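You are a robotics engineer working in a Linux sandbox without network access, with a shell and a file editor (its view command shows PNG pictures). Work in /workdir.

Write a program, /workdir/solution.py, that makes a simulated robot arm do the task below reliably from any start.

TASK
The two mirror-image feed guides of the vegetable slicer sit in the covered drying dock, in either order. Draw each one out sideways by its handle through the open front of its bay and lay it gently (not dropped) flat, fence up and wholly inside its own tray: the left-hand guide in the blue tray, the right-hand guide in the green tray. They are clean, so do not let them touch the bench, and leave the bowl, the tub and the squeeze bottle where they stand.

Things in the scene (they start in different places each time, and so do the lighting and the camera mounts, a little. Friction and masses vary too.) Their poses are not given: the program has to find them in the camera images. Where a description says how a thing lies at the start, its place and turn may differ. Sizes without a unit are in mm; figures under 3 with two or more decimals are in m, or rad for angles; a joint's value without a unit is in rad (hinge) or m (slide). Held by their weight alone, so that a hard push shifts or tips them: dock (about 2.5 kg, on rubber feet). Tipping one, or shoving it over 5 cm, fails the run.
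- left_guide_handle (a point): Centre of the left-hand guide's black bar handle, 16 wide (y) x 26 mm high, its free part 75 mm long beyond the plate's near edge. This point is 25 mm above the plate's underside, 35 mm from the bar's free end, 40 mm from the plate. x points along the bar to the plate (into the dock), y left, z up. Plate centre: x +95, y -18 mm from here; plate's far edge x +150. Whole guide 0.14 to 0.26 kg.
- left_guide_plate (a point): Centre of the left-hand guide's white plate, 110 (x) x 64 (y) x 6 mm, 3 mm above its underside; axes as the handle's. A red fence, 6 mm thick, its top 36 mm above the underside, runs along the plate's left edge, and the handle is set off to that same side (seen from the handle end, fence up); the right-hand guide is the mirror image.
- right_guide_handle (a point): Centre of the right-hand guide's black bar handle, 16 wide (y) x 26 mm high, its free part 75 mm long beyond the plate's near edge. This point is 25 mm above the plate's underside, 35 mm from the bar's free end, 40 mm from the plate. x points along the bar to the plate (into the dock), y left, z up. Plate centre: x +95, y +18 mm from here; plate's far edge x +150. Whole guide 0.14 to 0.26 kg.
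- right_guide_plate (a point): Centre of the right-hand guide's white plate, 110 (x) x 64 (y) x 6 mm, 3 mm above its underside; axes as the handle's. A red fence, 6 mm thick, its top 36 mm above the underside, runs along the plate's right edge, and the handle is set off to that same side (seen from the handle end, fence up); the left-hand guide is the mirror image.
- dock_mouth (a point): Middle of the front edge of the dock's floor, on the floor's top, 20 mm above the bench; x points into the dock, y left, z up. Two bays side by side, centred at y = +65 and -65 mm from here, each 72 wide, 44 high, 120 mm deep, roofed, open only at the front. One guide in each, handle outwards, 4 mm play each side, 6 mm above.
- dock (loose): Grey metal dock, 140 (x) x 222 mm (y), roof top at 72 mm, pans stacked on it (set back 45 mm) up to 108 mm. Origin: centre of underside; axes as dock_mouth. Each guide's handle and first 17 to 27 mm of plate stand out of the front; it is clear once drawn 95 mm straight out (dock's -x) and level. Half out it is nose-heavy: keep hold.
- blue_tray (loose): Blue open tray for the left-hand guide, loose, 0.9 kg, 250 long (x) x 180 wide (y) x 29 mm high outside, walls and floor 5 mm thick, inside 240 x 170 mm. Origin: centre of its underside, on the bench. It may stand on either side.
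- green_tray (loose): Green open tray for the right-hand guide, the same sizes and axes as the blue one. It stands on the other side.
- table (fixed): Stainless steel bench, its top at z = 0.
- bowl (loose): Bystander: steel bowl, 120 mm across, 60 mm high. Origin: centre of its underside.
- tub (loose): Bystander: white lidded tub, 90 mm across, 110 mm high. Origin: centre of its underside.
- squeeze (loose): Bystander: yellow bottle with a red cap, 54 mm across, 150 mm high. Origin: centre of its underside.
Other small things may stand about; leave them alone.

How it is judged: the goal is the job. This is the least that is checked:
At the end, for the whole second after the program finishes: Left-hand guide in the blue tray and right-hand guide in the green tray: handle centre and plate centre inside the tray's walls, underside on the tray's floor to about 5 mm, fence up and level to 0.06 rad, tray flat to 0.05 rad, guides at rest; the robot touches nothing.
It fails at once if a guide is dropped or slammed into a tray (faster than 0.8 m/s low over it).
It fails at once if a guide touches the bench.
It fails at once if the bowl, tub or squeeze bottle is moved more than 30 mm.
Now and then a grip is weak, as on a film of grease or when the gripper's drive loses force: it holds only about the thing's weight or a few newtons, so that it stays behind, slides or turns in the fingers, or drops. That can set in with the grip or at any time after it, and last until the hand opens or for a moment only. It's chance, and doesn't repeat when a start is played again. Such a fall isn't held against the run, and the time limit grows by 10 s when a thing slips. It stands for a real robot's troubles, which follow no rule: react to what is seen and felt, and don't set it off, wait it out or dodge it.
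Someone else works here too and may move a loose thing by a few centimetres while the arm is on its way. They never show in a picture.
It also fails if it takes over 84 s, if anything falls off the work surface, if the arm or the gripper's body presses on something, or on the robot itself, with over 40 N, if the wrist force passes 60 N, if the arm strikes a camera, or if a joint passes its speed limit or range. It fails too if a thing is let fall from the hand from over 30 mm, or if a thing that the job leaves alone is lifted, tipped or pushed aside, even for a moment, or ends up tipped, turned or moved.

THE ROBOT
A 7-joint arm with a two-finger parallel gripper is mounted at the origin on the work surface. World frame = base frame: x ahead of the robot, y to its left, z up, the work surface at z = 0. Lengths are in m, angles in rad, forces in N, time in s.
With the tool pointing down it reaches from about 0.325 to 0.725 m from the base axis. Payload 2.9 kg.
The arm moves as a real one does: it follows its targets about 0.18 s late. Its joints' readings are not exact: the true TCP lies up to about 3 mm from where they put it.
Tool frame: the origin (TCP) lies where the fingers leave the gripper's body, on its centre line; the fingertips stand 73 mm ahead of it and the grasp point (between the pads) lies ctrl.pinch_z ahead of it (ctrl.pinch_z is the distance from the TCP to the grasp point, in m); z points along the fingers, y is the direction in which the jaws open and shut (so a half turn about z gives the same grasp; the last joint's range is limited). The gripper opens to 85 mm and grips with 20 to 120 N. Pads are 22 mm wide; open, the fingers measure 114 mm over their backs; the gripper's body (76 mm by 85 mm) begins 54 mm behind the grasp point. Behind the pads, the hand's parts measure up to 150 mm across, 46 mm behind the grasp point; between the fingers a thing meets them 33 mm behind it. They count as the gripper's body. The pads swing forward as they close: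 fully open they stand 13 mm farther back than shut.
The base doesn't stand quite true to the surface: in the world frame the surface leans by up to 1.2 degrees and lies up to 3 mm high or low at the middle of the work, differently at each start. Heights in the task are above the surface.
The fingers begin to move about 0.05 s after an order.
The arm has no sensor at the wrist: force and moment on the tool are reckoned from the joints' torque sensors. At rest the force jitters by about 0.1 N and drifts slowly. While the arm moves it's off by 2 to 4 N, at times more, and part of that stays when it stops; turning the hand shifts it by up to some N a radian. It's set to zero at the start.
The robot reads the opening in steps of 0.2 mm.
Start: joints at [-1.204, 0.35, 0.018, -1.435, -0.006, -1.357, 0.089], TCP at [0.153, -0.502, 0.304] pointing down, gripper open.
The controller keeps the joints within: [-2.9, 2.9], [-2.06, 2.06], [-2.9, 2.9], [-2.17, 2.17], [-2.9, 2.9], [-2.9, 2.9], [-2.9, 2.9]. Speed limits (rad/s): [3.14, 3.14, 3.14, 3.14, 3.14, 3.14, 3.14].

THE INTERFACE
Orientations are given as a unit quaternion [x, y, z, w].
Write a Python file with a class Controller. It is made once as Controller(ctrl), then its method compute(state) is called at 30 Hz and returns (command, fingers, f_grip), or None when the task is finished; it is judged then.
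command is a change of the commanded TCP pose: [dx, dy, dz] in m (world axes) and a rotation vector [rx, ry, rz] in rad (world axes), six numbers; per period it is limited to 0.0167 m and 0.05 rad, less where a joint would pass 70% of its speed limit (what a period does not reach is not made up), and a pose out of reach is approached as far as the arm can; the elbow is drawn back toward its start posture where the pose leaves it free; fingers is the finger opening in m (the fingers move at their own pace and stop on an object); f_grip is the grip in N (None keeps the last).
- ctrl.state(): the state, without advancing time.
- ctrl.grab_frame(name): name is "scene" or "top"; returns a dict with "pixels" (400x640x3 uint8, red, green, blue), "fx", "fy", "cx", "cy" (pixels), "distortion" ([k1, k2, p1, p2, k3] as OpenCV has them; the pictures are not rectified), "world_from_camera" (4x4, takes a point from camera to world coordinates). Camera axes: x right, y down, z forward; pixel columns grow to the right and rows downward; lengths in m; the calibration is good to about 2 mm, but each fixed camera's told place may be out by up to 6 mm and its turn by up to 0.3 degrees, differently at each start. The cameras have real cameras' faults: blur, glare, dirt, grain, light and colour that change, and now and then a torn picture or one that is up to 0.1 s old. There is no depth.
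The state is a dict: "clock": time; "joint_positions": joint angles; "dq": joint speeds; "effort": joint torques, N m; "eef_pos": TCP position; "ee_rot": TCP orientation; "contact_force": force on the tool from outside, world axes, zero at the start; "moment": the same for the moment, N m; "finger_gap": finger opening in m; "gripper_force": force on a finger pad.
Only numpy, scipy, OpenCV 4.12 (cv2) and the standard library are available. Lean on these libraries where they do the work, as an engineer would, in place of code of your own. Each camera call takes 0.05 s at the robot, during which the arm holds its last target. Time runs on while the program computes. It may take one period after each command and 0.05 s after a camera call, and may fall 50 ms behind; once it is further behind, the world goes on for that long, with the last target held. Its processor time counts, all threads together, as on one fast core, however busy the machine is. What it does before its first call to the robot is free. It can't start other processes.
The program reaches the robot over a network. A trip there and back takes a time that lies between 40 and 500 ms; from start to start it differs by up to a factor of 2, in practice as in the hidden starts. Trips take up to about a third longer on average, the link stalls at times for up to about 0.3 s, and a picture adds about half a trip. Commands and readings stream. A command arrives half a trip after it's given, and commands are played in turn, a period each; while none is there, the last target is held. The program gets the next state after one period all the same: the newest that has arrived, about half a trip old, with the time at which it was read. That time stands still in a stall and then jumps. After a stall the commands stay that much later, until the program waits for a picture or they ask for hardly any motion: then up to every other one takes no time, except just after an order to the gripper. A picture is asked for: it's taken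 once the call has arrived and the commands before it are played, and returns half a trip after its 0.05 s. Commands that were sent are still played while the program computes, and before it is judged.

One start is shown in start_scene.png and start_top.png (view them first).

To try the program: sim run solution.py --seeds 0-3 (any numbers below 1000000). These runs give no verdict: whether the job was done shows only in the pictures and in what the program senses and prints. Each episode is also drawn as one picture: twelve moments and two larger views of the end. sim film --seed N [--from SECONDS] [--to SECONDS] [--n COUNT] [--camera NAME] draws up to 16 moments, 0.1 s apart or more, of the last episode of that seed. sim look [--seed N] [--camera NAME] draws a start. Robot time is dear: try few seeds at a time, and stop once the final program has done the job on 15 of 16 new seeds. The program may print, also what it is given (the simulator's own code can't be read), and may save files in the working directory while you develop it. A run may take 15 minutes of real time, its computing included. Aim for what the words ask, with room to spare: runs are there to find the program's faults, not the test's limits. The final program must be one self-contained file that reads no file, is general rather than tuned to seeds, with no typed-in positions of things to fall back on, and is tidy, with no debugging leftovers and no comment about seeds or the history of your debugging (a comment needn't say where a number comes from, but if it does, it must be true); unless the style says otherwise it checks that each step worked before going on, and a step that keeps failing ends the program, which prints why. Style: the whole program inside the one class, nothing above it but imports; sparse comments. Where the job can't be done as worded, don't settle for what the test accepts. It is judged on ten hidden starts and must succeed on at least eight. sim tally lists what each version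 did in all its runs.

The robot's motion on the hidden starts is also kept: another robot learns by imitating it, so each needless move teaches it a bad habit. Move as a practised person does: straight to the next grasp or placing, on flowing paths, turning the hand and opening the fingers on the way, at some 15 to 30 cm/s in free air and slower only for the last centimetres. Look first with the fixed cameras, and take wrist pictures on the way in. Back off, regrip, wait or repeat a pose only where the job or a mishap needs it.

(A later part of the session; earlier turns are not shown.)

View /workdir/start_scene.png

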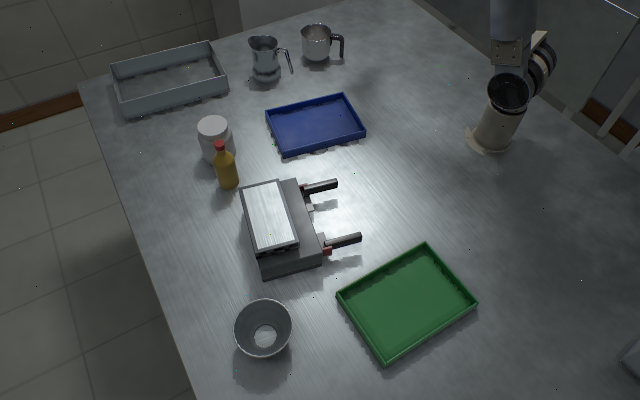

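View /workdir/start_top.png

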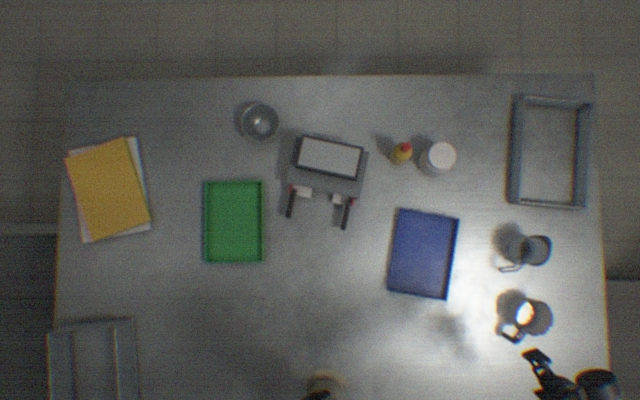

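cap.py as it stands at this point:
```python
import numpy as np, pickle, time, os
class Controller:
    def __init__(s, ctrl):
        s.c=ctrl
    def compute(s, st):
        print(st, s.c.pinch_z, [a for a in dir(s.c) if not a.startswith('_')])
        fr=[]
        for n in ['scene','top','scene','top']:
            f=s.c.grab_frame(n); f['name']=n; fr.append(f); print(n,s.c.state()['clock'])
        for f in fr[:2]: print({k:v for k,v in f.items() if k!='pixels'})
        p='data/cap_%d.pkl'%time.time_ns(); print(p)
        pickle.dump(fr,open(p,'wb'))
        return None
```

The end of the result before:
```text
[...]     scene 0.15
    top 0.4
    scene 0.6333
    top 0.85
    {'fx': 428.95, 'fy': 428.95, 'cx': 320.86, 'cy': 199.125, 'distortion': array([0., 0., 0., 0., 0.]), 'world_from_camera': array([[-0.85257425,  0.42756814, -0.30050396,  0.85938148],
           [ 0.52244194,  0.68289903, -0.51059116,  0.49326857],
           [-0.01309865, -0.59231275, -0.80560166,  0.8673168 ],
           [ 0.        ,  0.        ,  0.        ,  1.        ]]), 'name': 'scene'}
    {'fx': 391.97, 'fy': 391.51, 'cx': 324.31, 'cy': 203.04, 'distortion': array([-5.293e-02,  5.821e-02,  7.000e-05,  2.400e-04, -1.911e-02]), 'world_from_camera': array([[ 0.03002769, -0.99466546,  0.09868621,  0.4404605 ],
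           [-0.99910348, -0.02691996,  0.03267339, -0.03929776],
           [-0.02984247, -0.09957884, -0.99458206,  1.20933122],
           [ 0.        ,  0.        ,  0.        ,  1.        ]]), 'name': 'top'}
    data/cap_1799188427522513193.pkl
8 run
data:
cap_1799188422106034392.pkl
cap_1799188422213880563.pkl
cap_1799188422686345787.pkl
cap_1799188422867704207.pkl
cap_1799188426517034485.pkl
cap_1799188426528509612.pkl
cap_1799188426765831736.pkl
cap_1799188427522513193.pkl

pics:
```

```bash
cd /workdir/data; i=0; for n in 2686345787 2213880563 2867704207 2106034392 6517034485 6528509612 6765831736 7522513193; do mv cap_*$n.pkl s$i.pkl; i=$((i+1)); done; cd ..
cat > mont.py <<'E'
import pickle,cv2,numpy as np
for k,n in enumerate(['scene','top']):
    im=[pickle.load(open(f'data/s{i}.pkl','rb'))[k]['pixels'][...,::-1] for i in range(8)]
    cv2.imwrite(f'm_{n}.png',np.vstack([np.hstack(im[i:i+2]) for i in range(0,8,2)]))
E
python3 mont.py
```

View /workdir/m_scene.png

View /workdir/m_top.png

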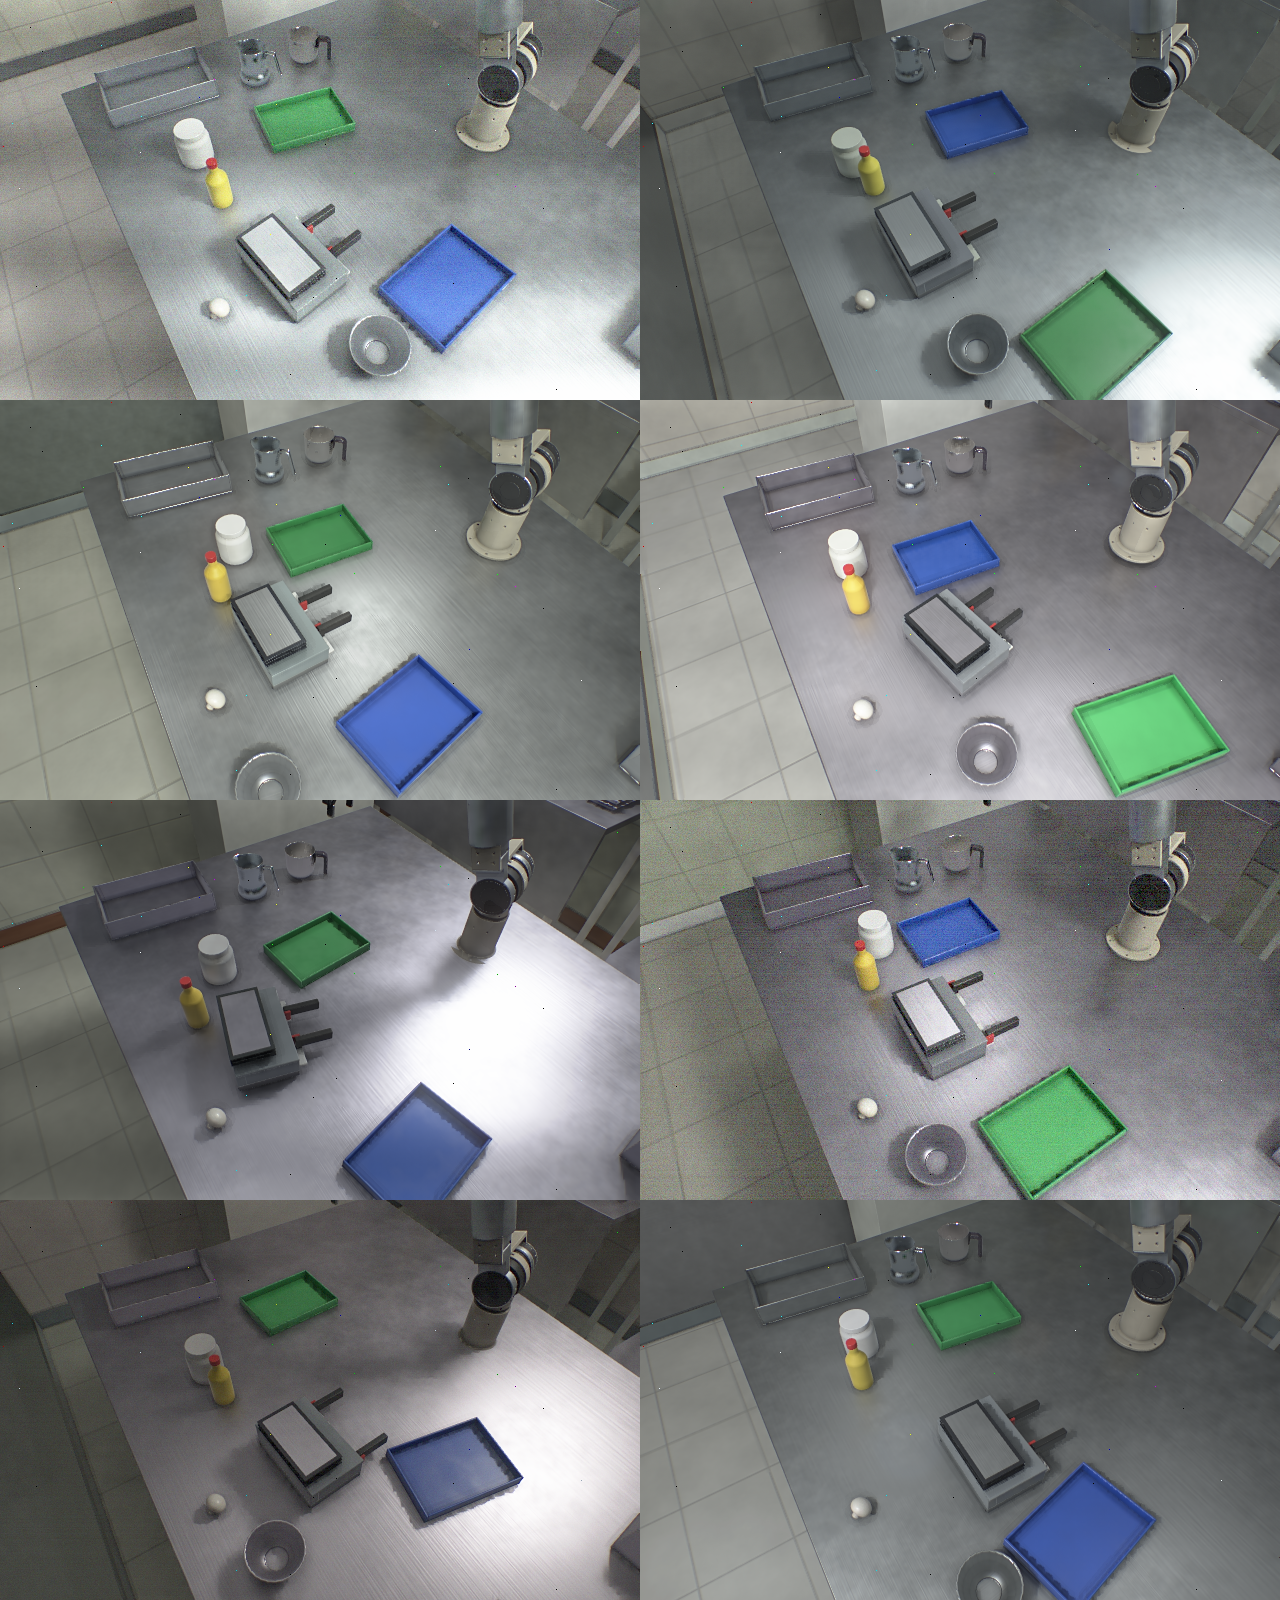

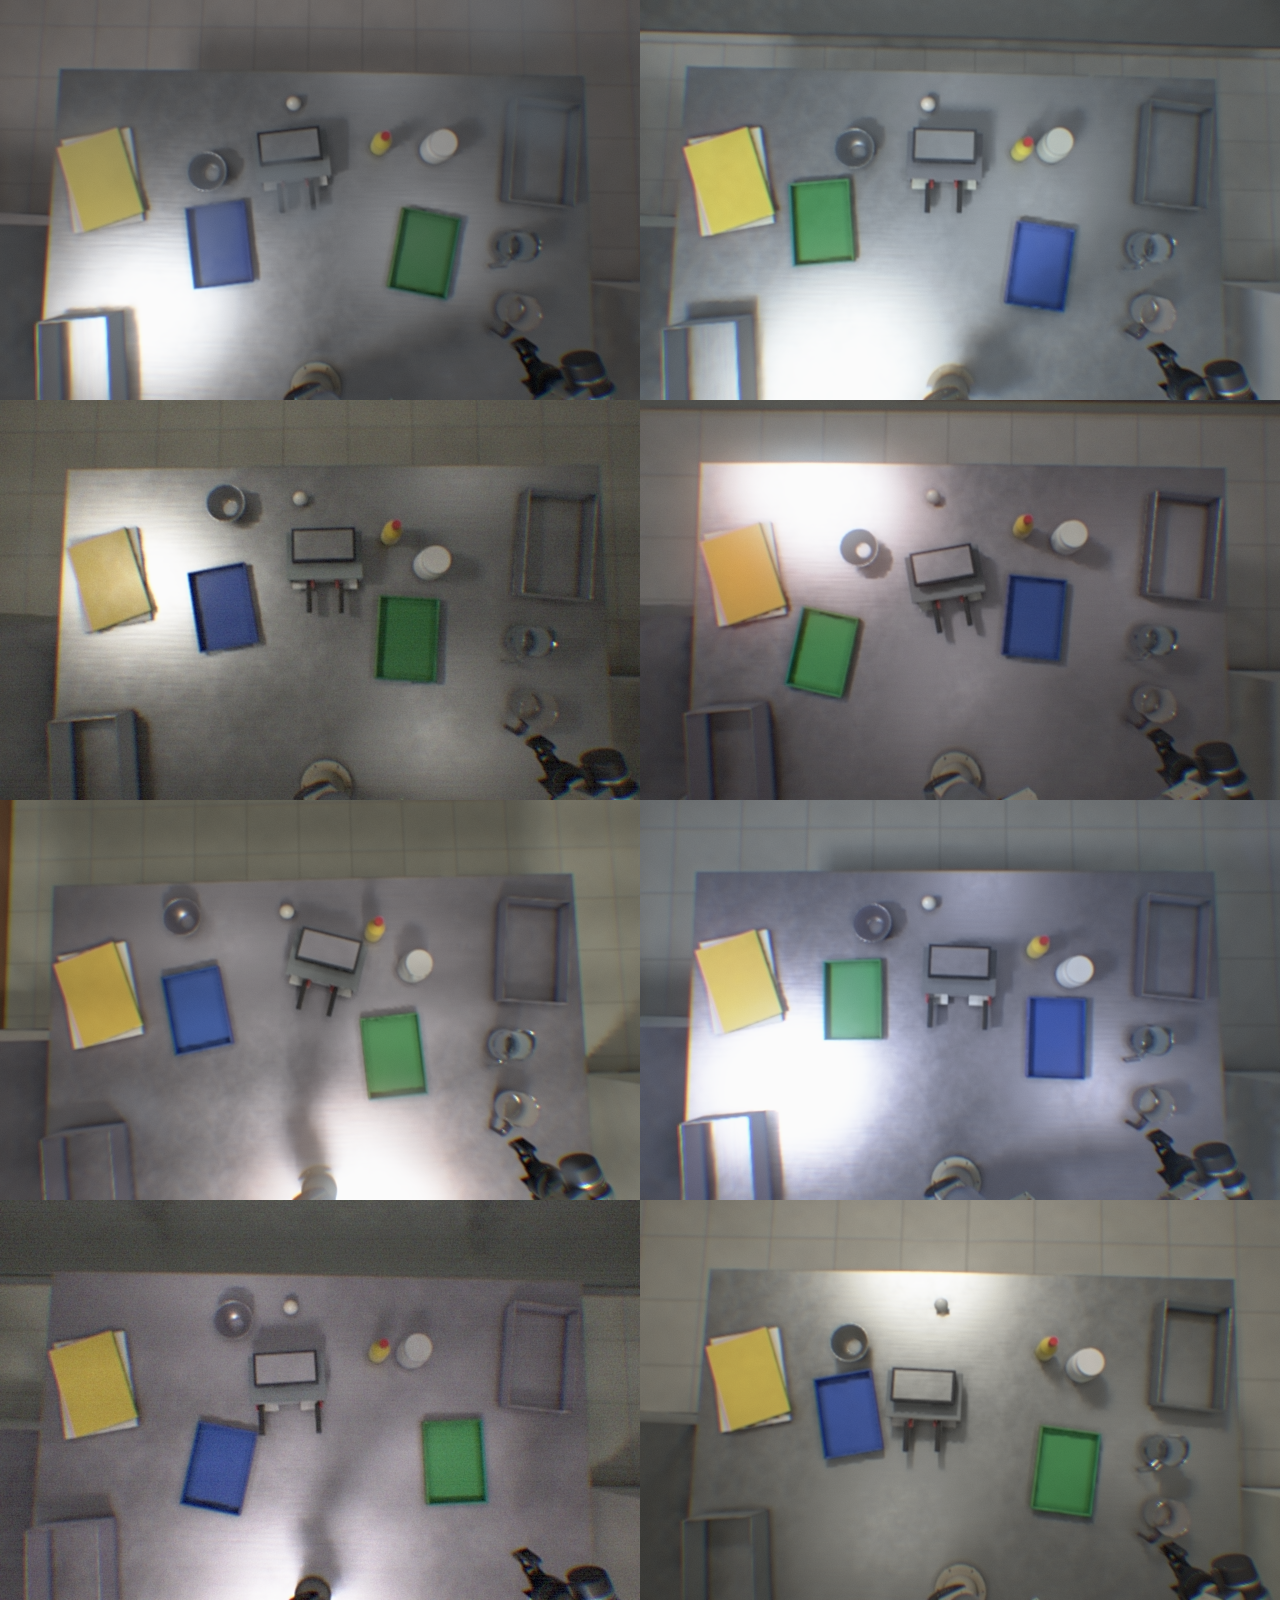

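```bash
cd /workdir; cat > mont2.py <<'E'
import pickle,cv2,numpy as np
cs=[(300,255),(295,240),(295,230),(325,235),(275,235),(315,220),(325,245),(365,250)]
ct=[(295,170),(305,170),(325,170),(308,185),(325,172),(320,185),(290,190),(285,205)]
for k,(n,c,h,z) in enumerate([('scene',cs,75,3.2),('top',ct,60,4)]):
    im=[]
    for i in range(8):
        p=pickle.load(open(f'data/s{i}.pkl','rb'))[k]['pixels'][...,::-1]; x,y=c[i]
        im.append(cv2.resize(p[y-h:y+h,x-h:x+h],None,fx=z,fy=z,interpolation=cv2.INTER_CUBIC))
    cv2.imwrite(f'm_{n}.png',np.vstack([np.hstack(im[i:i+4]) for i in range(0,8,4)]))
E
python3 mont2.py
```

View /workdir/m_scene.png

View /workdir/m_top.png

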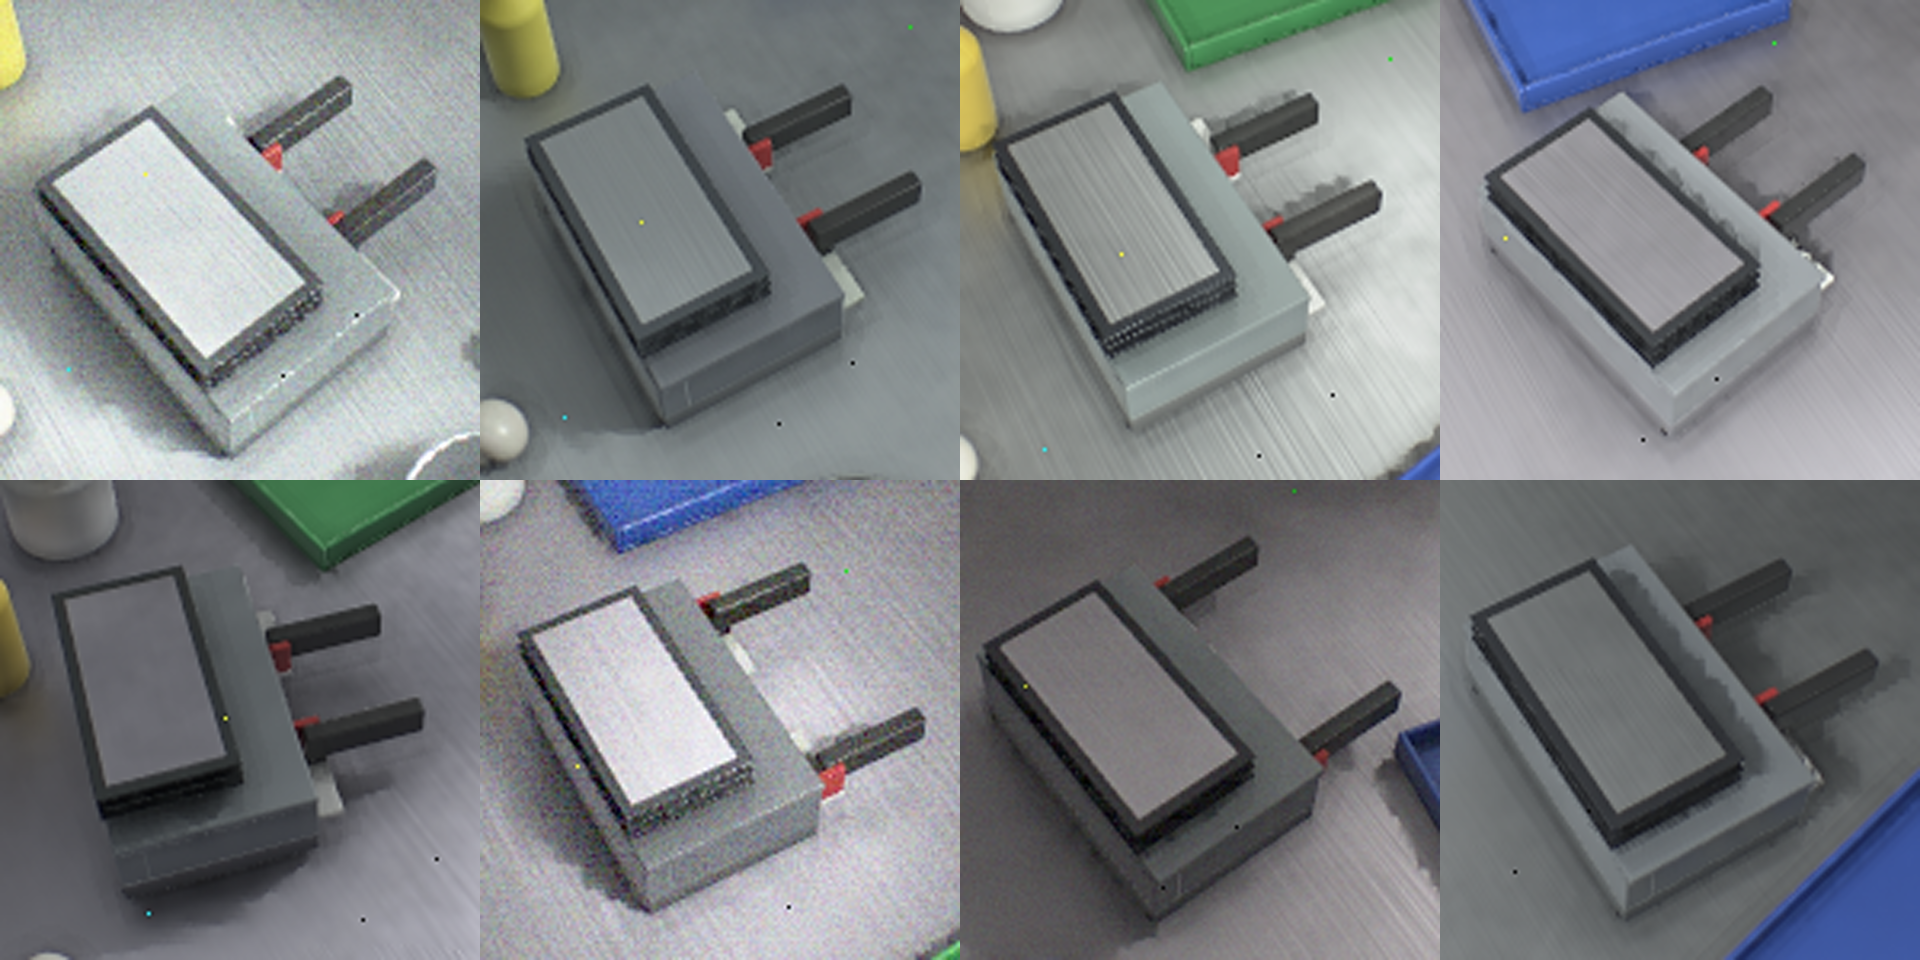

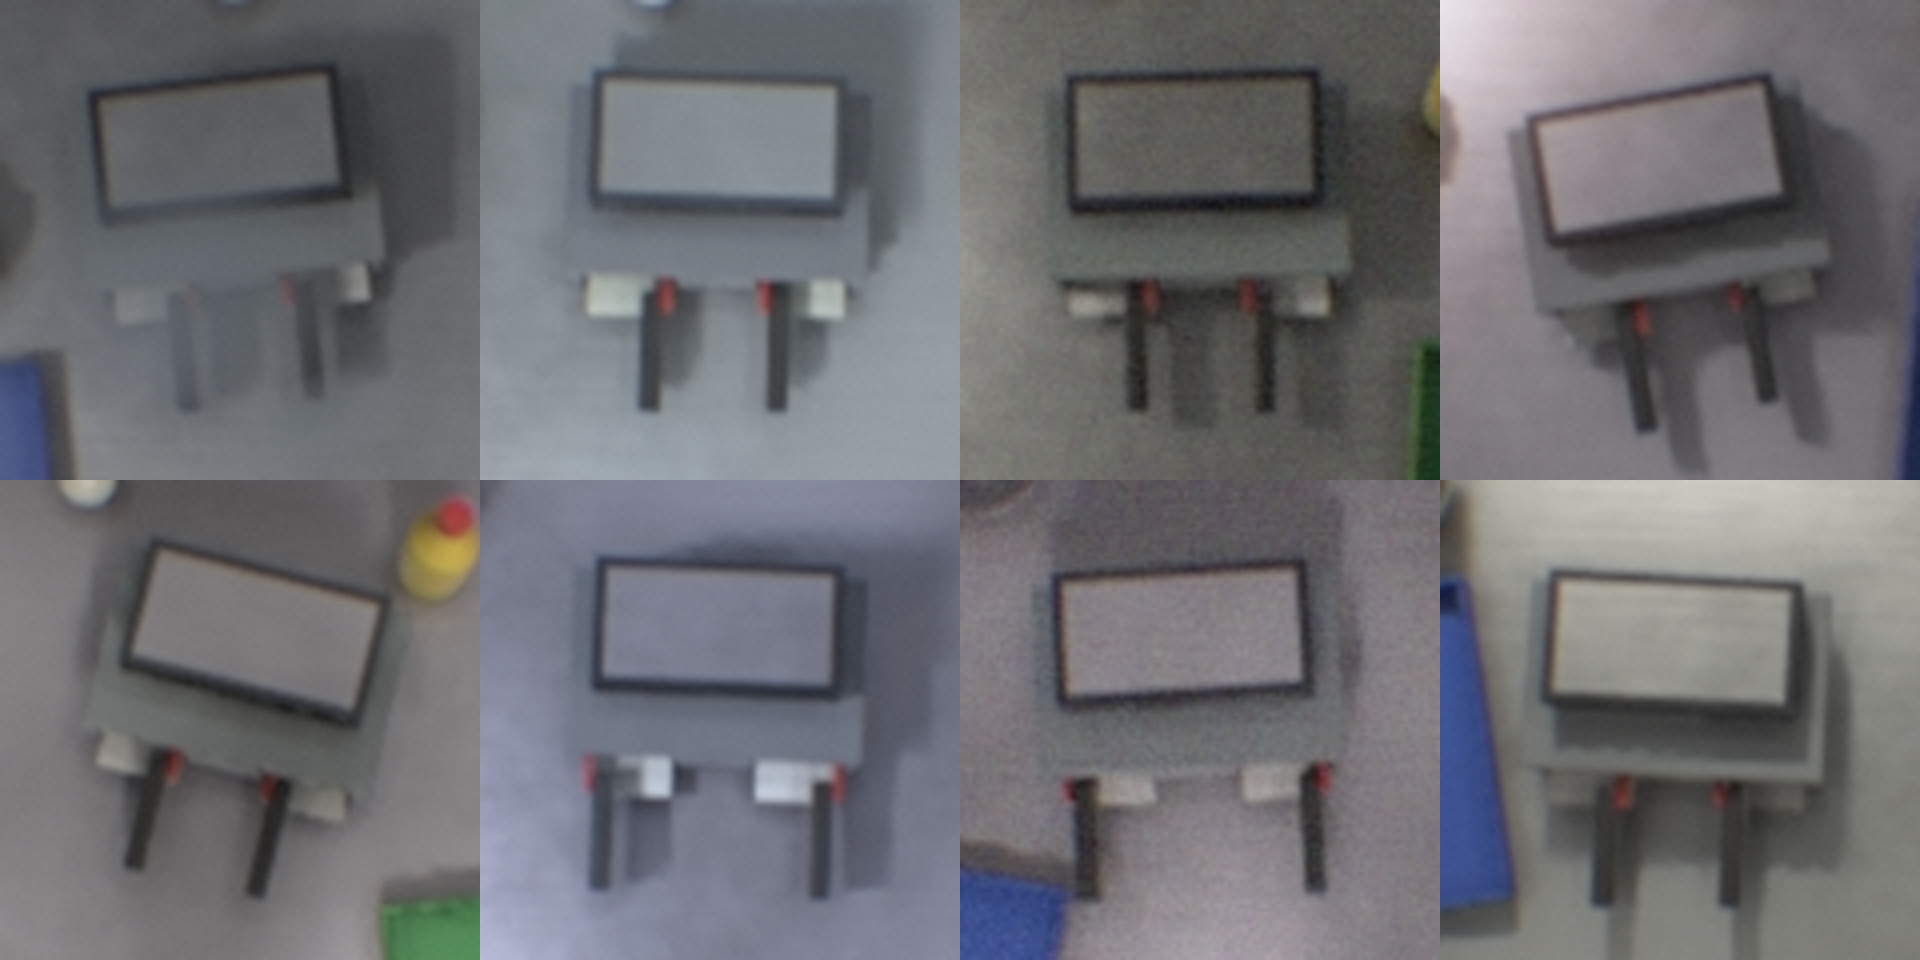

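```bash
cd /workdir; cat > cap.py <<'E'
import pickle, time
class Controller:
    def __init__(s, ctrl): s.c=ctrl
    def compute(s, st):
        fr=[dict(s.c.grab_frame(n),name=n) for n in ['scene','top']]
        p='data/cap_%d.pkl'%time.time_ns(); print(p)
        pickle.dump(fr,open(p,'wb'))
E
sim run cap.py --seeds 8-23 | awk '/^seed/{s=$2; sub(":","",s)} /data\/cap/{system("mv "$1" data/s"s".pkl")}'; ls data
cat > vis.py <<'E'
import cv2
import numpy as np
from scipy.ndimage import map_coordinates
from scipy.optimize import least_squares
from scipy.spatial.transform import Rotation


class Controller:
    # Boxes in mm: x0, x1, y0, y1, z0, z1, and the image feature that marks them.
    SHAPES = {
        "dock": [(-70, 70, -111, 111, 0, 72, None), (-25, 70, -90, 90, 72, 107, "dark"),
                 (-19, 64, -84, 84, 107.5, 108, "bright")],
        "blue": [(-125, 125, -90, 90, 0, 29, "blue")],
        "green": [(-125, 125, -90, 90, 0, 29, "green")],
        "left": [(-35, 40, -8, 8, -13, 13, "dark"), (40, 150, 8, 14, -19, 11, "red"), (40, 150, -50, 14, -25, -19, "bright")],
        "right": [(-35, 40, -8, 8, -13, 13, "dark"), (40, 150, -14, -8, -19, 11, "red"), (40, 150, -14, 50, -25, -19, "bright")],
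    }
    def __init__(self, ctrl):
        self.ctrl=ctrl; self.cameras={}; self.poses={}; self.bench=np.eye(4)

    @staticmethod
    def frame(x=0.0, y=0.0, z=0.0, yaw=0.0, pitch=0.0, roll=0.0):
        matrix = np.eye(4)
        matrix[:3, :3] = Rotation.from_euler("ZYX", [yaw, pitch, roll]).as_matrix()
        matrix[:3, 3] = x, y, z
        return matrix

    @staticmethod
    def project(camera, pose, points):
        view = np.linalg.inv(camera["pose"]) @ pose
        p = points @ view[:3, :3].T + view[:3, 3]
        x, y = p[:, 0] / p[:, 2], p[:, 1] / p[:, 2]
        k1, k2, p1, p2, k3 = camera["distortion"]
        r = np.minimum(x * x + y * y, 1.2)
        k = 1 + r * (k1 + r * (k2 + r * k3)) + 2 * (p1 * y + p2 * x)
        return np.column_stack([(x * k + p2 * r) * camera["fx"] + camera["cx"], (y * k + p1 * r) * camera["fy"] + camera["cy"]])
E
cat > t1.py <<'E'
import pickle,cv2,numpy as np
from vis import Controller as C
ims=[]
for i in range(24):
    fr=pickle.load(open(f'data/s{i}.pkl','rb'))[:2]; out=[]
    for f in fr:
        f['pose']=f['world_from_camera']
        X,Y=np.meshgrid(np.arange(.45,.85,.001),np.arange(-.25,.25,.001))
        uv=C.project(f,np.eye(4),np.c_[X.ravel(),Y.ravel(),0*X.ravel()+.108]).reshape(*X.shape,2).astype('f4')
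        g=cv2.remap(f['pixels'].mean(2).astype('f4'),uv,None,cv2.INTER_CUBIC); g=cv2.GaussianBlur(g,(0,0),1)
        k=np.ones((17,17)); hi=cv2.dilate(g,k); lo=cv2.erode(g,k)
        m=((g<(hi+lo)/2)&(lo<.75*hi)).astype('u1')
        for c in cv2.findContours(m,cv2.RETR_LIST,cv2.CHAIN_APPROX_NONE)[0]:
            (x,y),(w,h),a=cv2.minAreaRect(c)
            if 150<max(w,h)<176 and 65<min(w,h)<90: out.append(np.round([x+450,y-250,min(w,h),max(w,h),(a+45)%90-45],1))
    print(i,*out)
im=[pickle.load(open(f'data/s{i}.pkl','rb'))[1]['pixels'][70:340,130:510,::-1] for i in range(8,24)]
cv2.imwrite(f'm_top.png',np.vstack([np.hstack(im[i:i+4]) for i in range(0,16,4)]))
im=[pickle.load(open(f'data/s{i}.pkl','rb'))[0]['pixels'][60:400,170:590,::-1] for i in range(8,24)]
cv2.imwrite(f'm_scene.png',np.vstack([np.hstack(im[i:i+4]) for i in range(0,16,4)]))
E
python3 t1.py
```

View /workdir/m_top.png

View /workdir/m_scene.png

```text
s0.pkl
s1.pkl
s10.pkl
s11.pkl
s12.pkl
s13.pkl
s14.pkl
s15.pkl
s16.pkl
s17.pkl
s18.pkl
s19.pkl
s2.pkl
s20.pkl
s21.pkl
s22.pkl
s23.pkl
s3.pkl
s4.pkl
s5.pkl
s6.pkl
s7.pkl
s8.pkl
s9.pkl
0 [714.1  79.7  84.  167.5   7.5] [ 521.1 -185.4   86.3  171.9  -20.1]
1 [ 7.291e+02  3.350e+01  8.220e+01  1.659e+02 -7.000e-01] [ 7.178e+02  3.440e+01  8.230e+01  1.668e+02 -7.000e-01]
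2 [701.5  12.3  82.2 164.7   1.5] [707.9   8.6  84.3 168.9   0.9]
3 [643.1  45.   81.7 167.6  11. ] [641.   40.1  84.  168.3  11.1]
4 [721.5 -47.4  82.4 171.2 -15.7] [722.4 -43.2  83.  167.3 -16.1] [ 523.7 -171.7   71.6  158.2   38.2]
5 [668.7 -17.3  83.  166.6  -2. ] [664.9 -14.6  82.8 167.4  -2.6]
6 [666.9  83.9  86.7 167.7   5.1] [662.6  85.6  83.2 168.1   4.6]
7 [594.9 119.   82.2 166.7  -1.3] [598.3 117.9  83.3 168.7  -1.5]
8 [700.8 114.4  82.8 168.1  15.9] [693.3 113.3  83.5 168.4  16.1]
9 [644.4 103.   88.8 166.3   9.8] [647.9 101.6  83.6 167.9   9.2]
10 [650.4 -97.5  82.1 167.6 -14.5] [ 646.1 -100.8   82.9  167.8  -14.5]
11 [623.2  98.1  81.5 167.1  -3. ] [615.6  99.9  82.2 167.2  -3. ]
12 [587.5 158.   81.  166.    0. ] [5.837e+02 1.626e+02 8.310e+01 1.675e+02 5.000e-01]
13 [736.2  66.5  82.2 167.1  -6.8] [745.1  71.9  83.8 169.1  -6.7]
14 [648.1  85.3  82.2 167.8  16.5] [647.4  83.9  84.1 168.1  16.8]
15 [660.5 -54.2  80.9 163.2 -22.5] [662.  -61.7  83.5 168.4 -22.4]
16 [603.4 118.8  82.7 167.3   6.8] [593.1 108.5  84.1 168.2   6.9]
17 [ 6.805e+02 -2.500e+00  8.250e+01  1.657e+02  5.000e-01] [671.    1.5  82.  167.    0. ]
18 [635.6  -1.5  82.1 167.3  -6.1] [ 771.7 -168.    68.9  173.     8.2] [634.3  -3.4  83.  167.4  -6.1]
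19 [528.1 207.9  67.6 156.3   8.1] [692.8 141.3  82.9 168.4   6.5] [699.3 145.7  83.6 168.3   6.2]
20 [733.2  26.6  65.1 151.9  -5.4] [639.   -1.5  82.2 170.2  -3.9] [641.2  -1.3  83.6 168.9  -3.2]
21 [659.  -77.5  82.3 169.3 -12.3] [664.2 -71.6  84.6 168.9 -11.8]
22 [ 656.3 -134.9   82.1  167.8   -2.9] [ 656.3 -142.3   83.   167.9   -2.7]
23 [638.1  17.1  82.  168.9  -2.6] [642.3  14.5  83.5 168.1  -2.5]
```

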